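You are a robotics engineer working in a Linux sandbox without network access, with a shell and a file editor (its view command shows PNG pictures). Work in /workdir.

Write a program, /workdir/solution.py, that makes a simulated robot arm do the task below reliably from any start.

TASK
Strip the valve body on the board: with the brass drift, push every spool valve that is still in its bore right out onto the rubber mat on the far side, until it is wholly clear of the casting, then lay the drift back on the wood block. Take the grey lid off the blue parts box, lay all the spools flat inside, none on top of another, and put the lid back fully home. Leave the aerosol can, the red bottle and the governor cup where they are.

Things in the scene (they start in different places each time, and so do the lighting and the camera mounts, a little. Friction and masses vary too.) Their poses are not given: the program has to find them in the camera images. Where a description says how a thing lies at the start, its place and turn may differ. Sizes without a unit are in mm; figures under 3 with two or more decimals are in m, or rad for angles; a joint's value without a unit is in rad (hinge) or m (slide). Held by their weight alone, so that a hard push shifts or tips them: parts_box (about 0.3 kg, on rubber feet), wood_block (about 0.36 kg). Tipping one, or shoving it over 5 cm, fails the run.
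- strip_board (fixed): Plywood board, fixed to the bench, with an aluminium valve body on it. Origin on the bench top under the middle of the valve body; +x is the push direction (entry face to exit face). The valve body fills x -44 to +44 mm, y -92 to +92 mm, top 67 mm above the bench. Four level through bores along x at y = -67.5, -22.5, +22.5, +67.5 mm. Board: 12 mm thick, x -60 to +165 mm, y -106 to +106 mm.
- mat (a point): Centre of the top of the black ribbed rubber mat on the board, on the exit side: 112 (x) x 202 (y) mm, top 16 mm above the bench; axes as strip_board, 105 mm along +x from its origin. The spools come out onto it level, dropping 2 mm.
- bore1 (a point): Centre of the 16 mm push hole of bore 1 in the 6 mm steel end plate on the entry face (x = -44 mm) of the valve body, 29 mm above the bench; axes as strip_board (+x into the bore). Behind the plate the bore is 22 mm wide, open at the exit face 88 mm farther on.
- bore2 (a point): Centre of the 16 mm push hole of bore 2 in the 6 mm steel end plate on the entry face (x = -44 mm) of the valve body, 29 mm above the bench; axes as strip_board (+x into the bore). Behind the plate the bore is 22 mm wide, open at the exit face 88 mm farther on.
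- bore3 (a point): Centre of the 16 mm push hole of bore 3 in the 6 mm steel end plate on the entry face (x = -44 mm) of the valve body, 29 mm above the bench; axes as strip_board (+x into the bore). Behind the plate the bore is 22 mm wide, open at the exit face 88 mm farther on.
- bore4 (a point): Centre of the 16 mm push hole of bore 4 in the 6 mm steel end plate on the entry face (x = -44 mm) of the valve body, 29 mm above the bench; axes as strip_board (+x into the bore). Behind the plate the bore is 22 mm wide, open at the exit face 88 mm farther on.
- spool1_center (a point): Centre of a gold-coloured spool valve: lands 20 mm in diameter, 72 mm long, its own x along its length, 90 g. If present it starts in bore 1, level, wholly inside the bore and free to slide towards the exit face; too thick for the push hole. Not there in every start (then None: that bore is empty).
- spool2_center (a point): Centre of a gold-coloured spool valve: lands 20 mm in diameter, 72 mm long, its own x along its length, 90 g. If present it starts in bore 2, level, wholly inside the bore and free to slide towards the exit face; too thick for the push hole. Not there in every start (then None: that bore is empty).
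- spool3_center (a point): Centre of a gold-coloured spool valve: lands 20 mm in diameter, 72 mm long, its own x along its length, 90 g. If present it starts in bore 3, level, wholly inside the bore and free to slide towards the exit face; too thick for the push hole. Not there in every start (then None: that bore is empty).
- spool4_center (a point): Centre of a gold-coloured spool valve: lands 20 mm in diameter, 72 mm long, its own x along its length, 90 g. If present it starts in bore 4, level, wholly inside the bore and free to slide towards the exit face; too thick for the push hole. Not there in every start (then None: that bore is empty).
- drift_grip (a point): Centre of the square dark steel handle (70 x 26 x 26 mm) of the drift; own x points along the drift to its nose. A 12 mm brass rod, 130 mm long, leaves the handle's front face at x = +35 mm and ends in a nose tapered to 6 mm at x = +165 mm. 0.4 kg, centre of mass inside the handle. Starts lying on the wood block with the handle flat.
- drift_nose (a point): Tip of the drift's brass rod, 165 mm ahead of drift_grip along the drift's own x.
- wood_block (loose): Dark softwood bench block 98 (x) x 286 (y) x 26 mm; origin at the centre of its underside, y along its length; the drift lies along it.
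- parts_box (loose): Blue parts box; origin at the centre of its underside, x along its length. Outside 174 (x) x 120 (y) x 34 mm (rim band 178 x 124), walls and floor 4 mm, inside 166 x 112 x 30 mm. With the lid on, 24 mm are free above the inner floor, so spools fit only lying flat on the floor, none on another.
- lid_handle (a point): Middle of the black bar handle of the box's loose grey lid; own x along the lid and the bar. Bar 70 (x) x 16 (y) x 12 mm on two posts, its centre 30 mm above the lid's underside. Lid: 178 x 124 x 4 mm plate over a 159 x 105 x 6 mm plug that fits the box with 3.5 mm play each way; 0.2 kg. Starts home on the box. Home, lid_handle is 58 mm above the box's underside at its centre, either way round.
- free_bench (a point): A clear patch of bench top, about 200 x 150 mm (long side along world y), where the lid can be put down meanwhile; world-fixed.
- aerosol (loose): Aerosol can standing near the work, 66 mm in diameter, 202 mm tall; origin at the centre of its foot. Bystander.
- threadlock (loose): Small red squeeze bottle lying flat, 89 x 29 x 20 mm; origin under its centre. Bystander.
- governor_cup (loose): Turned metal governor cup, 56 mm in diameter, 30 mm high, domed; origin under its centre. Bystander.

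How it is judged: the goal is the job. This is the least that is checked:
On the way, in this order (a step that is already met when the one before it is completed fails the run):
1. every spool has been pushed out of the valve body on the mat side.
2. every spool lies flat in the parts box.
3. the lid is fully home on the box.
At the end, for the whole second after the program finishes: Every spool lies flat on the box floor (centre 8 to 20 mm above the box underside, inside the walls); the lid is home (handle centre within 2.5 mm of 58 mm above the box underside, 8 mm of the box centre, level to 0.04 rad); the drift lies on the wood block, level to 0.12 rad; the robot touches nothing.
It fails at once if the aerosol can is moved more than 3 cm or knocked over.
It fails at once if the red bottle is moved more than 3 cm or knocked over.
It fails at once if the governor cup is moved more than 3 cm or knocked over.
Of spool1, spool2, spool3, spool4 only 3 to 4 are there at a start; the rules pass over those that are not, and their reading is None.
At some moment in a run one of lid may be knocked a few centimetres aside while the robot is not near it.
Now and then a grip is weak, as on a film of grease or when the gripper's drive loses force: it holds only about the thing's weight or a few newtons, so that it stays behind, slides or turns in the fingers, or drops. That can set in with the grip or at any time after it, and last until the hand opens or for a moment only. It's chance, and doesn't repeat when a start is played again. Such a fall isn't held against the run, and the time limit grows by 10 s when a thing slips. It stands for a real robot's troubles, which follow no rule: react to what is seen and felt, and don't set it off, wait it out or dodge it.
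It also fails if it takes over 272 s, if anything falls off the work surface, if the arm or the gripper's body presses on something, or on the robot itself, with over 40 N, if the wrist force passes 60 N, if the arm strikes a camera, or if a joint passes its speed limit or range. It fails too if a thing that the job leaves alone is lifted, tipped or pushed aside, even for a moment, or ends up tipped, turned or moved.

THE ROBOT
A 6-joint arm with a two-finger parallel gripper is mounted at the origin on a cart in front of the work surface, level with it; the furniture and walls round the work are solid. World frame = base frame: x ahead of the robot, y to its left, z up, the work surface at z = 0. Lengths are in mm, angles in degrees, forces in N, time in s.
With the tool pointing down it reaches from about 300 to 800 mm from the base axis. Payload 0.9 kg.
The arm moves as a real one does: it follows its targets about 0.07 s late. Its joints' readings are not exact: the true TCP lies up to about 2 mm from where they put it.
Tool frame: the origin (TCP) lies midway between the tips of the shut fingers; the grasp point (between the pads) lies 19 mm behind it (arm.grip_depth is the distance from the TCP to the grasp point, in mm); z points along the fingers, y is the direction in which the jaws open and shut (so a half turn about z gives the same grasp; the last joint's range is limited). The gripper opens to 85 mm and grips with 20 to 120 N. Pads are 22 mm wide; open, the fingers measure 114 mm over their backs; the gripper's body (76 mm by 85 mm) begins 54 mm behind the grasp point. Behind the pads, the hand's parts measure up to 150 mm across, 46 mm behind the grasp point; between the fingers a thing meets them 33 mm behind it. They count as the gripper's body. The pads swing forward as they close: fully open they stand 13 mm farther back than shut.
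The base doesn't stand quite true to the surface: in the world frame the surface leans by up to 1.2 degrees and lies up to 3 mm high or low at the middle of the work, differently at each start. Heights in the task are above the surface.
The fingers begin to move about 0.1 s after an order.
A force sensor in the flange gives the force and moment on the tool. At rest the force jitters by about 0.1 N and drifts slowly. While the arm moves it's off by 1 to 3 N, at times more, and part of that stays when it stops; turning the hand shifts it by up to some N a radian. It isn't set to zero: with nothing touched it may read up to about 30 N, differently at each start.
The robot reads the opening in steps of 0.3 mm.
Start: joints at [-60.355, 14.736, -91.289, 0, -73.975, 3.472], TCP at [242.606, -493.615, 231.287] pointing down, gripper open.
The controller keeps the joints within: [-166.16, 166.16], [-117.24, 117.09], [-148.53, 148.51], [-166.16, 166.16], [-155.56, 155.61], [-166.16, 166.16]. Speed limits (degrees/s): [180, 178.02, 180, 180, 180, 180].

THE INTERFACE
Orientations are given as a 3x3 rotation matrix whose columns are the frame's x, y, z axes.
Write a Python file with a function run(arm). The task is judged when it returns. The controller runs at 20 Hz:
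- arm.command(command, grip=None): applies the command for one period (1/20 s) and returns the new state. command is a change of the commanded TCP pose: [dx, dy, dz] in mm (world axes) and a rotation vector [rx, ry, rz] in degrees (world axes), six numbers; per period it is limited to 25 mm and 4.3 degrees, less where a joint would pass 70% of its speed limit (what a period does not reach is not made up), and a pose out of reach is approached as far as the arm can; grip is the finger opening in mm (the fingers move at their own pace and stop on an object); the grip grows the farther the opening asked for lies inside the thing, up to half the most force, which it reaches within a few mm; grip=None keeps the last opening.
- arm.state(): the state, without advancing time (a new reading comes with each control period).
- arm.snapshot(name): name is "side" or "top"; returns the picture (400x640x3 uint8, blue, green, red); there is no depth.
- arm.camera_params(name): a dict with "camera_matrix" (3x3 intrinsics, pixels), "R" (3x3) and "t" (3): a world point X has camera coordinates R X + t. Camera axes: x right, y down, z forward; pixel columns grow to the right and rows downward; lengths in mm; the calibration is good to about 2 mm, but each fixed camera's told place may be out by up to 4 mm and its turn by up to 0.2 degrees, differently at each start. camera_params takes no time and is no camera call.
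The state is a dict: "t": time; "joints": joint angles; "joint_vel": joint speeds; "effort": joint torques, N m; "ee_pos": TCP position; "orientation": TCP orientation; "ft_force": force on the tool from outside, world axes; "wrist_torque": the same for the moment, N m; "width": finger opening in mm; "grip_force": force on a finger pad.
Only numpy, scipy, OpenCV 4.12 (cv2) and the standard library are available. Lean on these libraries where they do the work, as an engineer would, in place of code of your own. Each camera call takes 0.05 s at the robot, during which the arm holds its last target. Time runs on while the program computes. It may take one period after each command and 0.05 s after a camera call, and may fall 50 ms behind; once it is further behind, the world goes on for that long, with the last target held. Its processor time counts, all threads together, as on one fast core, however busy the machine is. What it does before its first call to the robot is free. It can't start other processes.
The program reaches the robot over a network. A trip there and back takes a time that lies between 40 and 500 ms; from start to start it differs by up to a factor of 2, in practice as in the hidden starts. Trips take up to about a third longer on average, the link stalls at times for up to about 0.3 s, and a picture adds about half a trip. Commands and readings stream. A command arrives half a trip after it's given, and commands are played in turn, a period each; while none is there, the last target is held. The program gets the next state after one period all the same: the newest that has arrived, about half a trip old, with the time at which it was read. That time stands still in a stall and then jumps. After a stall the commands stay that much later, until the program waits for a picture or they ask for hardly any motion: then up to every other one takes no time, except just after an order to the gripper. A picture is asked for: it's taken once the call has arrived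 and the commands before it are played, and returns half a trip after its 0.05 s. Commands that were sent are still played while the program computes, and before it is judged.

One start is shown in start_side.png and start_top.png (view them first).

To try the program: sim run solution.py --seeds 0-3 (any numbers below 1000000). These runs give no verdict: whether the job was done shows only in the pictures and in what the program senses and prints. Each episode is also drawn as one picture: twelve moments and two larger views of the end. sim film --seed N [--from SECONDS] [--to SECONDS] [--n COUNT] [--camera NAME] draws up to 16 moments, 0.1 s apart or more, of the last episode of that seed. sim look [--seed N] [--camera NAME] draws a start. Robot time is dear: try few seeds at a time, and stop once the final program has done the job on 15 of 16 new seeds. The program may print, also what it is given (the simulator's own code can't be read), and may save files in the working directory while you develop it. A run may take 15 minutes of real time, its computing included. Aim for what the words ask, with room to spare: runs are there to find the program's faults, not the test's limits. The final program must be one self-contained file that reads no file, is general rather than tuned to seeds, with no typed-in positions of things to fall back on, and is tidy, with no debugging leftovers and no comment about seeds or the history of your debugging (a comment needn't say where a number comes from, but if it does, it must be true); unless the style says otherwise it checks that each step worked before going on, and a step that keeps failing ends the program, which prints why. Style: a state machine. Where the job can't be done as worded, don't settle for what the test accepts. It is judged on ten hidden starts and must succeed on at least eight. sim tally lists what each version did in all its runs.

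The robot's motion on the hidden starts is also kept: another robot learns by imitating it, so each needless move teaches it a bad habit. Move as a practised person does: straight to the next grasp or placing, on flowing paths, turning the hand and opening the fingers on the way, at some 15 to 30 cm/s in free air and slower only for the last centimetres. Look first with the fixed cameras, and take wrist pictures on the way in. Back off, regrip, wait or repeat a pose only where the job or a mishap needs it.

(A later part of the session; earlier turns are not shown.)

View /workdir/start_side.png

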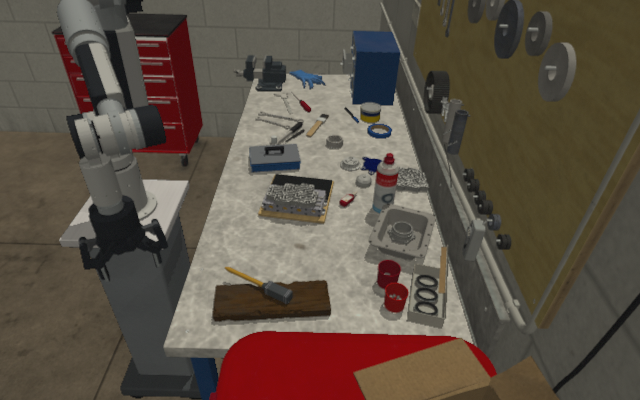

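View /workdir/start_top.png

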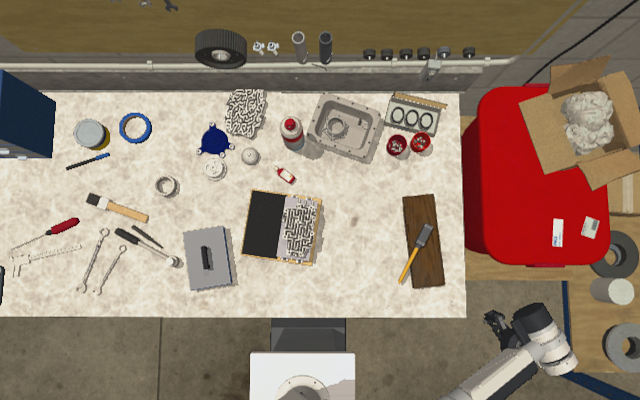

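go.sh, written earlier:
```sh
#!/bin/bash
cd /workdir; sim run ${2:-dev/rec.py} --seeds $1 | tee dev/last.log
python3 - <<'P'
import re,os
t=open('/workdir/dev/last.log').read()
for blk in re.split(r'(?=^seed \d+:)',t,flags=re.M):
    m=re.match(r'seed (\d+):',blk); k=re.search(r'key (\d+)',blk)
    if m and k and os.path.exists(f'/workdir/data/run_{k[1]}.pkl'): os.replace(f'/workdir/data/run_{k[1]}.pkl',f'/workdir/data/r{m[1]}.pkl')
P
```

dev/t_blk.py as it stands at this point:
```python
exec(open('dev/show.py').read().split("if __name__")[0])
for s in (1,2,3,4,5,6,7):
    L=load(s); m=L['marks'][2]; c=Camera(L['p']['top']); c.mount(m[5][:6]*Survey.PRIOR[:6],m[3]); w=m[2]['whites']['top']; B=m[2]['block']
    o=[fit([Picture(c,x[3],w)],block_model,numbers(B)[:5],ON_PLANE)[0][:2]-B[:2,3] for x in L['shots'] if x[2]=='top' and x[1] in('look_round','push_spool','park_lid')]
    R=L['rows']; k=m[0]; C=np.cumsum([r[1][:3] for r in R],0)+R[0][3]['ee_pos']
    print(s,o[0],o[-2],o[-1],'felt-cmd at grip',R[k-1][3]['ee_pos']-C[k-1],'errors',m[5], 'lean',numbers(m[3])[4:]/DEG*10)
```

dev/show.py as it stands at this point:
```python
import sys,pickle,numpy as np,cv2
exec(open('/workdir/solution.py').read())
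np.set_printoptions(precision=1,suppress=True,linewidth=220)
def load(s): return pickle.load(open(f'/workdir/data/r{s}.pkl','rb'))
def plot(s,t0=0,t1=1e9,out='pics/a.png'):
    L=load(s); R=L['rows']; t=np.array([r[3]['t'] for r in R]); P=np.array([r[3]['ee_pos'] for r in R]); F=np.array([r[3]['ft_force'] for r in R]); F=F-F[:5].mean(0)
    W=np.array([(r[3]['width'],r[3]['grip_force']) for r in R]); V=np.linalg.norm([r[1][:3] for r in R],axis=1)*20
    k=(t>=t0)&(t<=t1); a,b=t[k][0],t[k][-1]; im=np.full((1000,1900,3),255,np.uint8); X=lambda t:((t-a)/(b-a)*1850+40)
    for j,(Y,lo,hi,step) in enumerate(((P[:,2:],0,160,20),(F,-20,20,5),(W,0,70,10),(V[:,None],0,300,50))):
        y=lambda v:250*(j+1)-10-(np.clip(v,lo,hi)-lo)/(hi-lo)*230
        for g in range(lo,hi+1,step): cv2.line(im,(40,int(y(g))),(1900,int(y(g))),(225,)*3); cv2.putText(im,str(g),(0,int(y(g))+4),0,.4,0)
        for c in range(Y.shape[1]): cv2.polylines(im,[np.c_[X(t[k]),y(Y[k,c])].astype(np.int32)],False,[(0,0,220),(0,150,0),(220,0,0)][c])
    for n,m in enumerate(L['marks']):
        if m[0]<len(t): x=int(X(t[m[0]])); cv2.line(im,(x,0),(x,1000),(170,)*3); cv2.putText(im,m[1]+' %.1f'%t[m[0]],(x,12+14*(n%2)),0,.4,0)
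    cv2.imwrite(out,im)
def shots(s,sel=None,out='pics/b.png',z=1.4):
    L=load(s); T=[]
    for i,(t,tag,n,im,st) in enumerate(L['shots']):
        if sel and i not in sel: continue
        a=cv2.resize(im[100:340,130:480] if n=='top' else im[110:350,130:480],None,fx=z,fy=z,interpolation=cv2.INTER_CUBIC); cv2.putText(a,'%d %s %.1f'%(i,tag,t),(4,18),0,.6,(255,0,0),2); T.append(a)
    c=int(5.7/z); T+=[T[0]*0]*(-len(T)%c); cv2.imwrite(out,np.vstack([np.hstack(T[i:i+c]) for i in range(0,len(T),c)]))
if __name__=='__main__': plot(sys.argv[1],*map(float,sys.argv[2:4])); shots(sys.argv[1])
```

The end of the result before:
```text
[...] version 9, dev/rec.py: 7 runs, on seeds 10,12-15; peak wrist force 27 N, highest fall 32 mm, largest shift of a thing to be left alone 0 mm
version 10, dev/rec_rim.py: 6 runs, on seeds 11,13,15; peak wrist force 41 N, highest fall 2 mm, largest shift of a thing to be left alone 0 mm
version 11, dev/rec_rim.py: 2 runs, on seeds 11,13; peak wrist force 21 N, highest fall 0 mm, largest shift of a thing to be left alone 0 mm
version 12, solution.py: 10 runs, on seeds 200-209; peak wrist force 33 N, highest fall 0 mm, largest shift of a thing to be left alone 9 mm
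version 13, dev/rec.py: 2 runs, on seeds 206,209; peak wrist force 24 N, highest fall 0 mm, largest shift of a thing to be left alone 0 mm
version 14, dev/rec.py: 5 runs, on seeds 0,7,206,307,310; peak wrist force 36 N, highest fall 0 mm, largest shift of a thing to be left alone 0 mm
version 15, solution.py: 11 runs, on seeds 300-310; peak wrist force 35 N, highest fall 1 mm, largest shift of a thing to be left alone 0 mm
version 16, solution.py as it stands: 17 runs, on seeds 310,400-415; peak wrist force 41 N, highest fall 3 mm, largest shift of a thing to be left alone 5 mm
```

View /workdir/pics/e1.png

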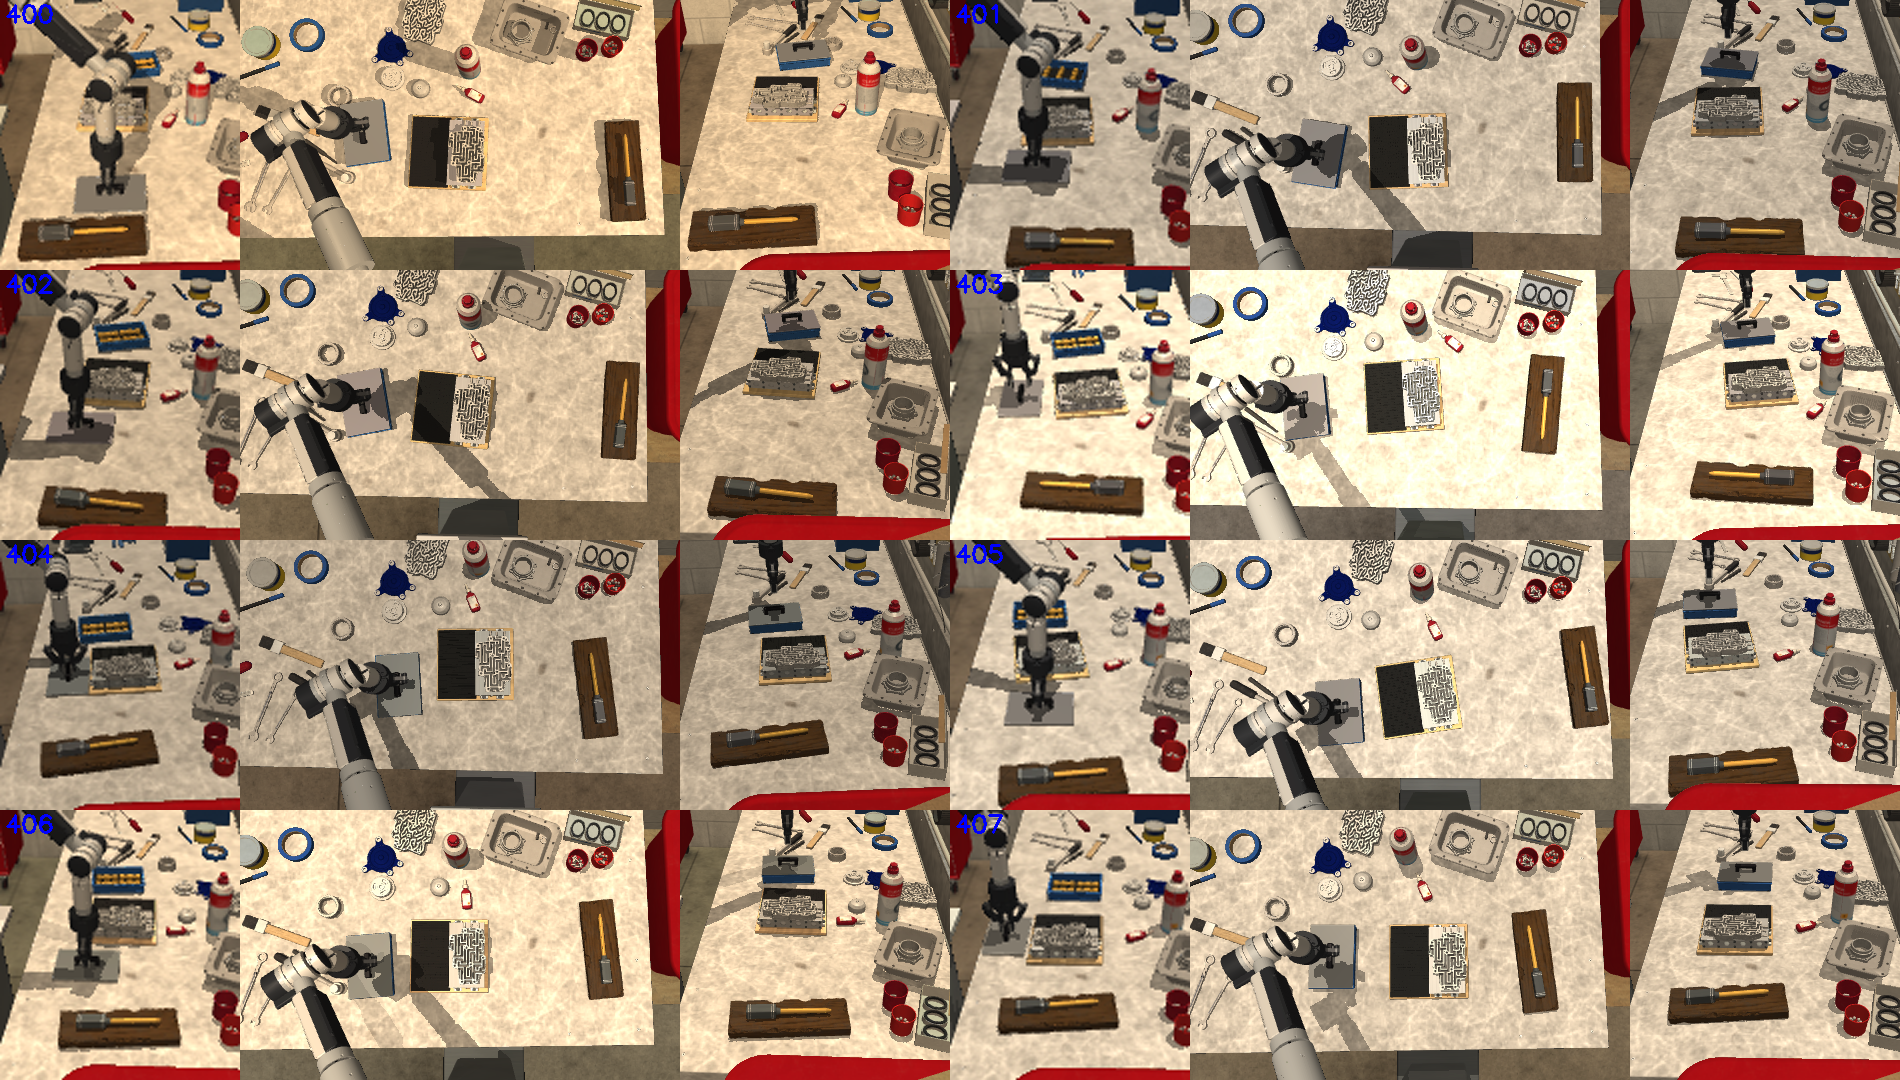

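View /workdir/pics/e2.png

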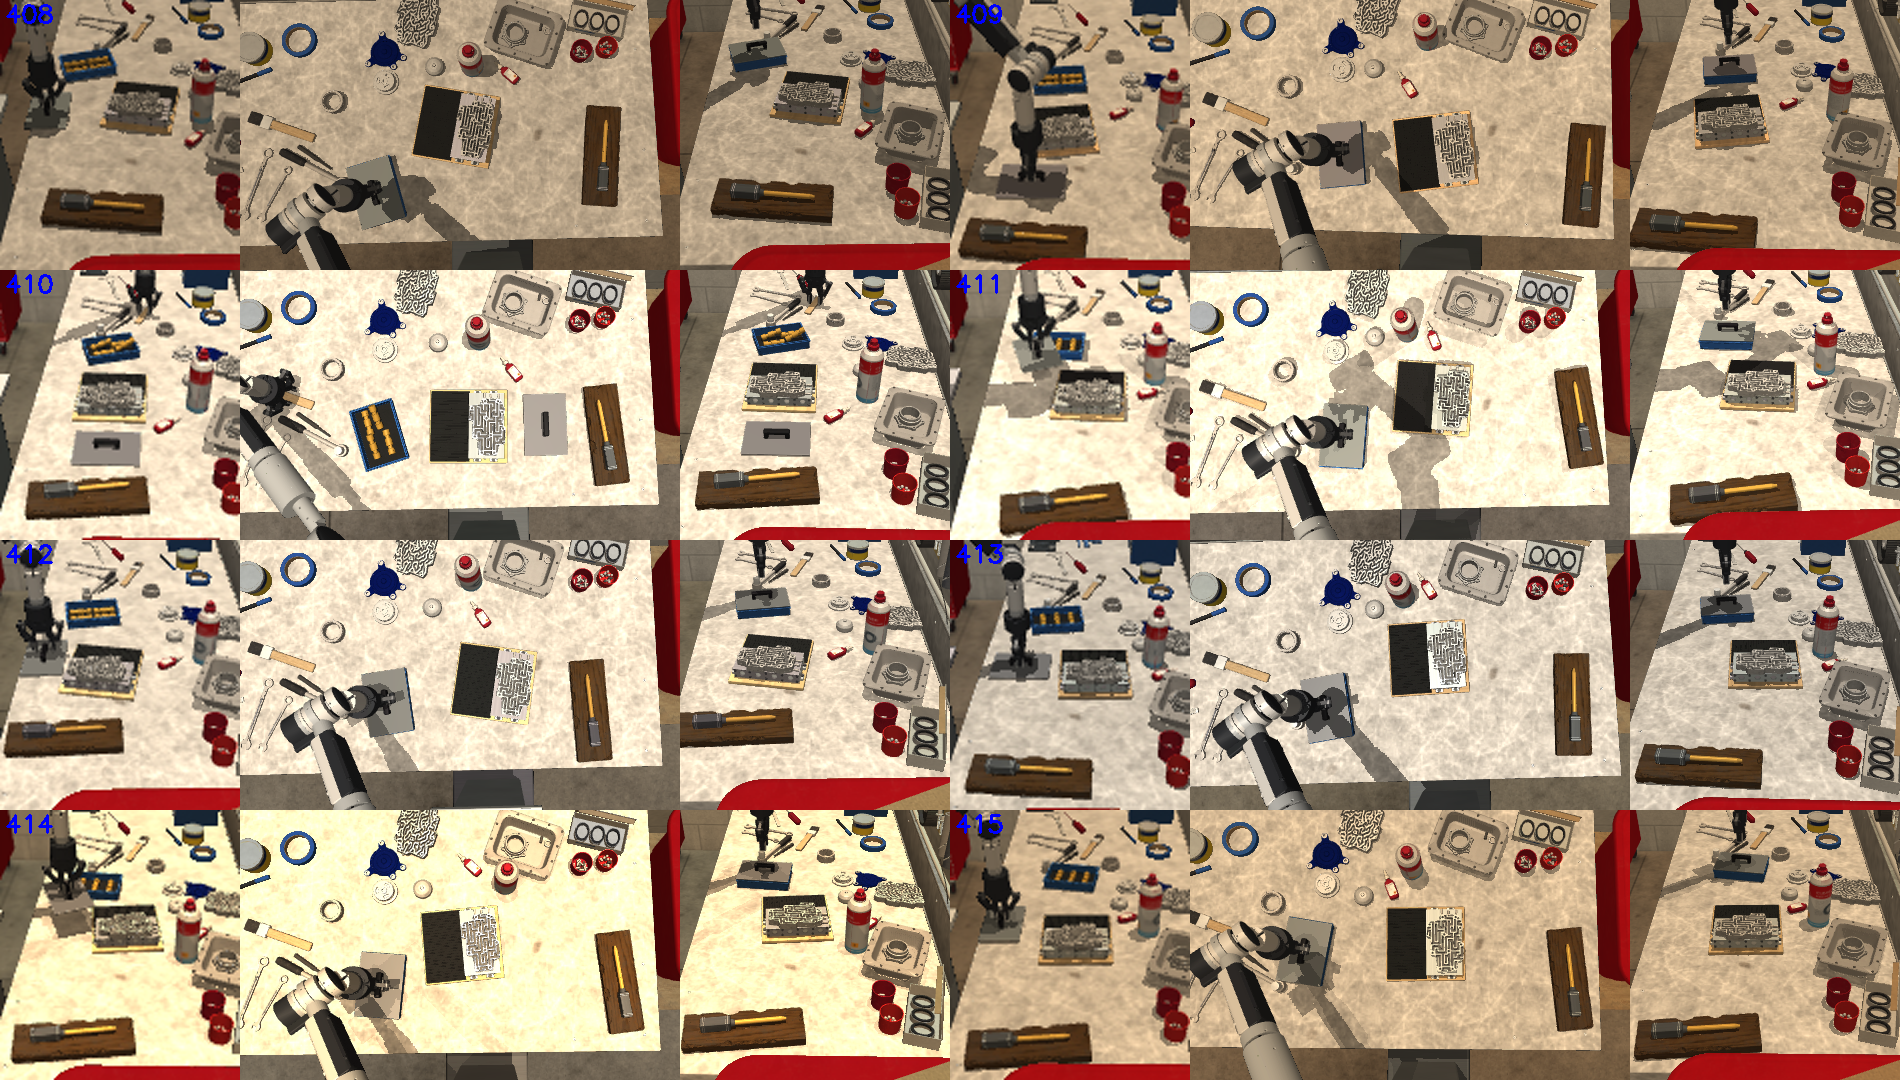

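```bash
cd /workdir && sim tally --help 2>&1 | head; sim film --help | head -20; sim film --seed 403 --from 0 --to 75 --n 2 --camera top; python3 -c "
import cv2,glob;print([cv2.imread(f).shape for f in glob.glob('/workdir/pics/part_*_403.png')])"
```

```text
usage: sim tally [-h] [program]

positional arguments:
  program

options:
  -h, --help  show this help message and exit
usage: sim film [-h] [--seed SEED] [--from START] [--to STOP] [--n N]
                [--camera CAMERA]

options:
  -h, --help       show this help message and exit
  --seed SEED
  --from START
  --to STOP
  --n N
  --camera CAMERA
picture: /workdir/pics/part_5_403.png
[(450, 1200, 3)]
```

```bash
cd /workdir && for s in $(seq 400 415) 310 200 201 202 203 204 205 207 208; do sim film --seed $s --from 0 --to 300 --n 2 --camera top; done | cut -d' ' -f2 > dev/films.txt; python3 - <<'P'
import cv2,numpy as np,re
T=[]
for f in open('/workdir/dev/films.txt').read().split():
    im=cv2.imread(f); 
    if im is None: print(f); continue
    w=im.shape[1]//2; a,b=im[:,:w],im[:,w:2*w]
    d=cv2.absdiff(a,b)[110:290,170:400]; t=np.clip(d.astype(int)*3+a[110:290,170:400]//4,0,255).astype(np.uint8); t=cv2.resize(t,None,fx=1.6,fy=1.6)
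    cv2.putText(t,re.search(r'_(\d+).png',f)[1],(5,22),0,.8,(0,255,0),2); T.append(t)
T+=[T[0]*0]*(-len(T)%5); cv2.imwrite('/workdir/pics/b.png',np.vstack([np.hstack(T[i:i+5]) for i in range(0,len(T),5)]))
P
```

View /workdir/pics/b.png

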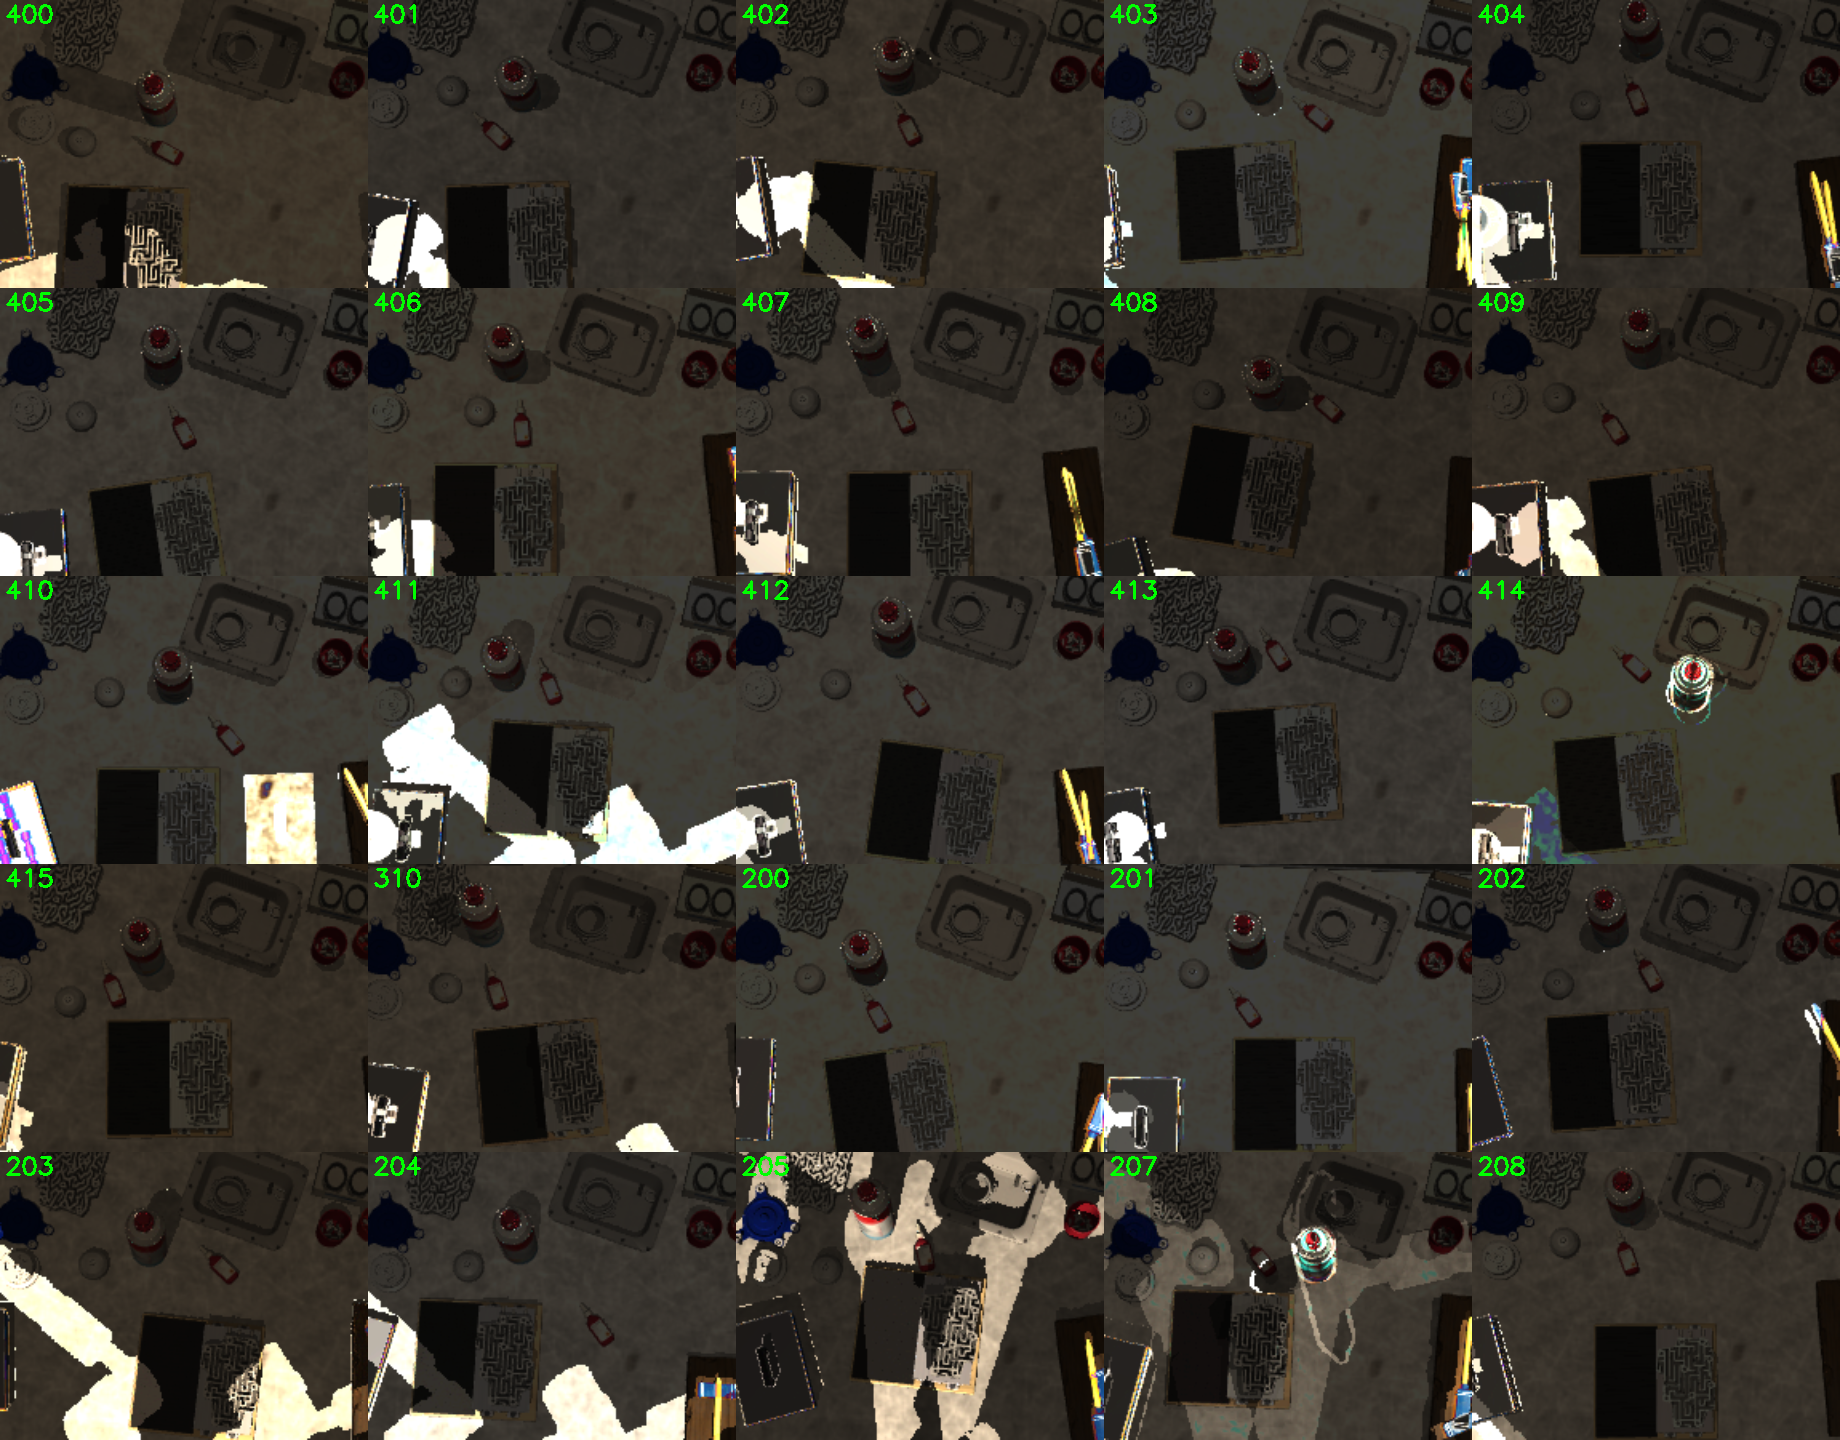

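```bash
cd /workdir && sim film --seed 414 --from 3 --to 9 --n 12 --camera side; sim film --seed 410 --from 34 --to 72 --n 16 --camera top; dev/go.sh 410,414 | cut -c1-900
```

```text
picture: /workdir/pics/part_31_414.png
picture: /workdir/pics/part_32_410.png
seed 410: ran (123.69 s, 4.94 s of it while the program computed)
  peaks (forces smoothed over 0.04 s; joint_speed as a share of its limit): {'wrist_N': 41.68, 'joint_speed': 0.39}
  printed:
    49.6 s: the place in the box was not free
    63.7 s: the place in the box was not free
    77.0 s: a spool was dropped
    86.5 s: a spool was not gripped
    95.3 s: a spool was not gripped
    104.2 s: a spool was not gripped
    113.3 s: a spool was not gripped
    122.3 s: a spool was not gripped
    Traceback (most recent call last):
      File "/workdir/dev/rec.py", line 28, in run
        job.fresh=True; state=state()
                              ~~~~~^^
      File "<string>", line 1496, in take_spool
      File "<string>", line 948, in mishap
    program.GiveUp: a spool was not gripped, 5 times
    
    look_round@0.0 take_drift@0.3 aim_drift@4.4 push_spool@6.3 push_spool@8.8 push_spool@12.3 push_spool@15.8 return_drift@19.3 take_lid@23.1 park_lid@27.3 take_spool@31.1 box_spool@34.3 take_spool@37.7 box_spool@40.8 take_spool@43.9 box_spool@46.8 find_room@49.6 box_spool@51.4 review@54.1 take_spool@56.1 box_spool@59.7 find_room@63.7 box_spool@65.9 review@68.6 take_spool@70.7 box_spool@77.0 review@77.0 take_spool@80.3 review@86.5 take_spool@89.2 review@95.3 take_spool@98.1 review@104.2 take_spool@107.2 review@113.3 take_spool@116.0
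    offset [-5.2 -0.6] perr 1.5111868081810371 give [0.1 0. ]
    key 604494
seed 414: ran (55.87 s, 1.15 s of it while the program computed)
  peaks (forces smoothed over 0.04 s; joint_speed as a share of its limit): {'wrist_N': 33.46, 'joint_speed': 0.3}
  printed:
    DONE
    FINAL lid [-0.1  0.9  0. ] -0.18991401160686616
    look_round@0.0 take_drift@0.3 aim_drift@4.2 push_spool@7.0 push_spool@9.5 push_spool@13.2 return_drift@16.7 take_lid@21.1 park_lid@25.5 take_spool@29.6 box_spool@31.8 take_spool@34.4 box_spool@36.6 take_spool@39.2 box_spool@41.6 take_lid@45.2 close_box@48.0
    offset [-0.6  1.7] perr 0.01665623390306692 give [0. 0.]
    key 614849
seed 410 drawn, picture: /workdir/pics/film_97_410.png
seed 414 drawn, picture: /workdir/pics/film_97_414.png
2 run
```

View /workdir/pics/part_31_414.png

```bash
cd /workdir && python3 dev/show.py 414 0 22; cp pics/a.png pics/c.png; python3 dev/show.py 410 26 80; python3 -c "
exec(open('dev/show.py').read().split('if __name__')[0])
L=load(410); S=[s for s in L['shots'] if s[2]=='top' and s[0]>27][:12]
B=L['marks'][-1][2]['box']; c=Camera(L['p']['top']).project(B[:3,3]).astype(int)-(45,45)
T=[]
for s in S:
    z=cv2.resize(s[3][c[1]:c[1]+90,c[0]:c[0]+90],None,fx=5,fy=5,interpolation=cv2.INTER_CUBIC); cv2.putText(z,'%s %.1f'%(s[1],s[0]),(4,18),0,.6,(255,0,0),2); T.append(z)
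cv2.imwrite('pics/b.png',np.vstack([np.hstack(T[i:i+4]) for i in (0,4,8)]))
for m in L['marks'][8:24]:
    b=m[2]['box']; b=b if b[0,0]>0 else b@HALF_TURN
    print(m[1],m[4],b[:2,3],[local(b,p)[:2] for p in m[2]['boxed']],'loose',[local(m[2]['board'],p)[:2] for p in m[2]['loose']])
"
```

View /workdir/pics/b.png

View /workdir/pics/a.png

View /workdir/pics/c.png

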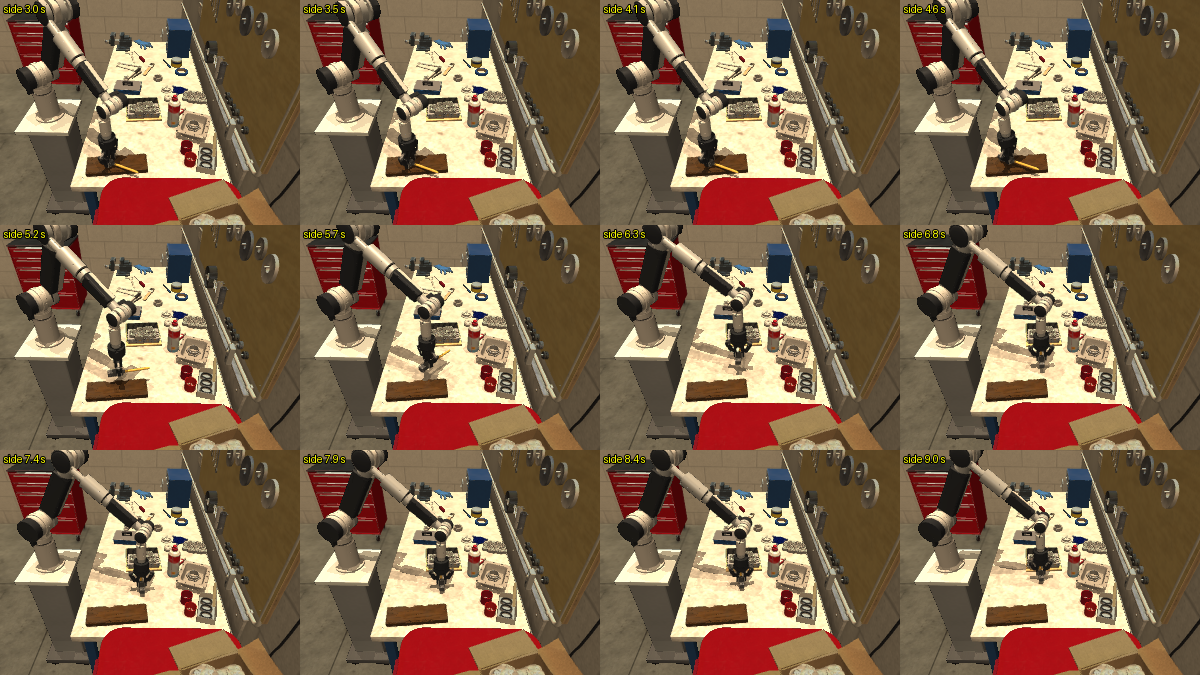

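```text
take_lid [-5.2 -0.6] [470.7 298.2] [] loose []
park_lid [-5.2 -0.6] [470.7 298.2] [] loose []
take_spool [-5.2 -0.6] [469.9 298.2] [] loose [array([96. , 70.2]), array([95.9, 24.6]), array([ 95.5, -65. ]), array([ 95.9, -20. ])]
box_spool [-5.2 -0.6] [469.9 298.2] [] loose [array([95.9, 24.6]), array([ 95.5, -65. ]), array([ 95.9, -20. ])]
take_spool [-5.2 -0.6] [469.9 298.2] [array([40. , 21.5])] loose [array([95.9, 24.6]), array([ 95.5, -65. ]), array([ 95.9, -20. ])]
box_spool [-5.2 -0.6] [469.9 298.2] [array([40. , 21.5])] loose [array([95.9, 24.6]), array([ 95.5, -65. ])]
take_spool [-5.2 -0.6] [469.9 298.2] [array([40. , 21.5]), array([-40. , -21.5])] loose [array([95.9, 24.6]), array([ 95.5, -65. ])]
box_spool [-5.2 -0.6] [469.9 298.2] [array([40. , 21.5]), array([-40. , -21.5])] loose [array([ 95.5, -65. ])]
find_room [-5.2 -0.6] [469.9 298.2] [array([40. , 21.5]), array([-40. , -21.5])] loose [array([ 95.5, -65. ])]
box_spool [-5.2 -0.6] [469.9 298.2] [array([-26.7, -18.8]), array([44.8, 24.5])] loose [array([ 95.5, -65. ])]
review [-5.2 -0.6] [469.9 298.2] [array([-26.7, -18.8]), array([44.8, 24.5])] loose [array([ 95.5, -65. ])]
take_spool [-5.2 -0.6] [469.9 298.2] [array([-26.7, -18.7]), array([47.8, 24.5]), array([-27.8,  26.4])] loose [array([ 95.5, -64.9]), array([560.2, -76.3])]
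box_spool [-5.2 -0.6] [469.9 298.2] [array([-26.7, -18.7]), array([47.8, 24.5]), array([-27.8,  26.4])] loose [array([560.2, -76.3])]
find_room [-5.2 -0.6] [469.9 298.2] [array([-26.7, -18.7]), array([47.8, 24.5]), array([-27.8,  26.4])] loose [array([560.2, -76.3])]
box_spool [-5.2 -0.6] [469.9 298.2] [array([-26.7, -18.8]), array([47.8, 24.5]), array([-27.8,  26.4])] loose [array([560.2, -76.3])]
review [-5.2 -0.6] [469.9 298.2] [array([-26.7, -18.8]), array([47.8, 24.5]), array([-27.8,  26.4])] loose [array([560.2, -76.3])]
```

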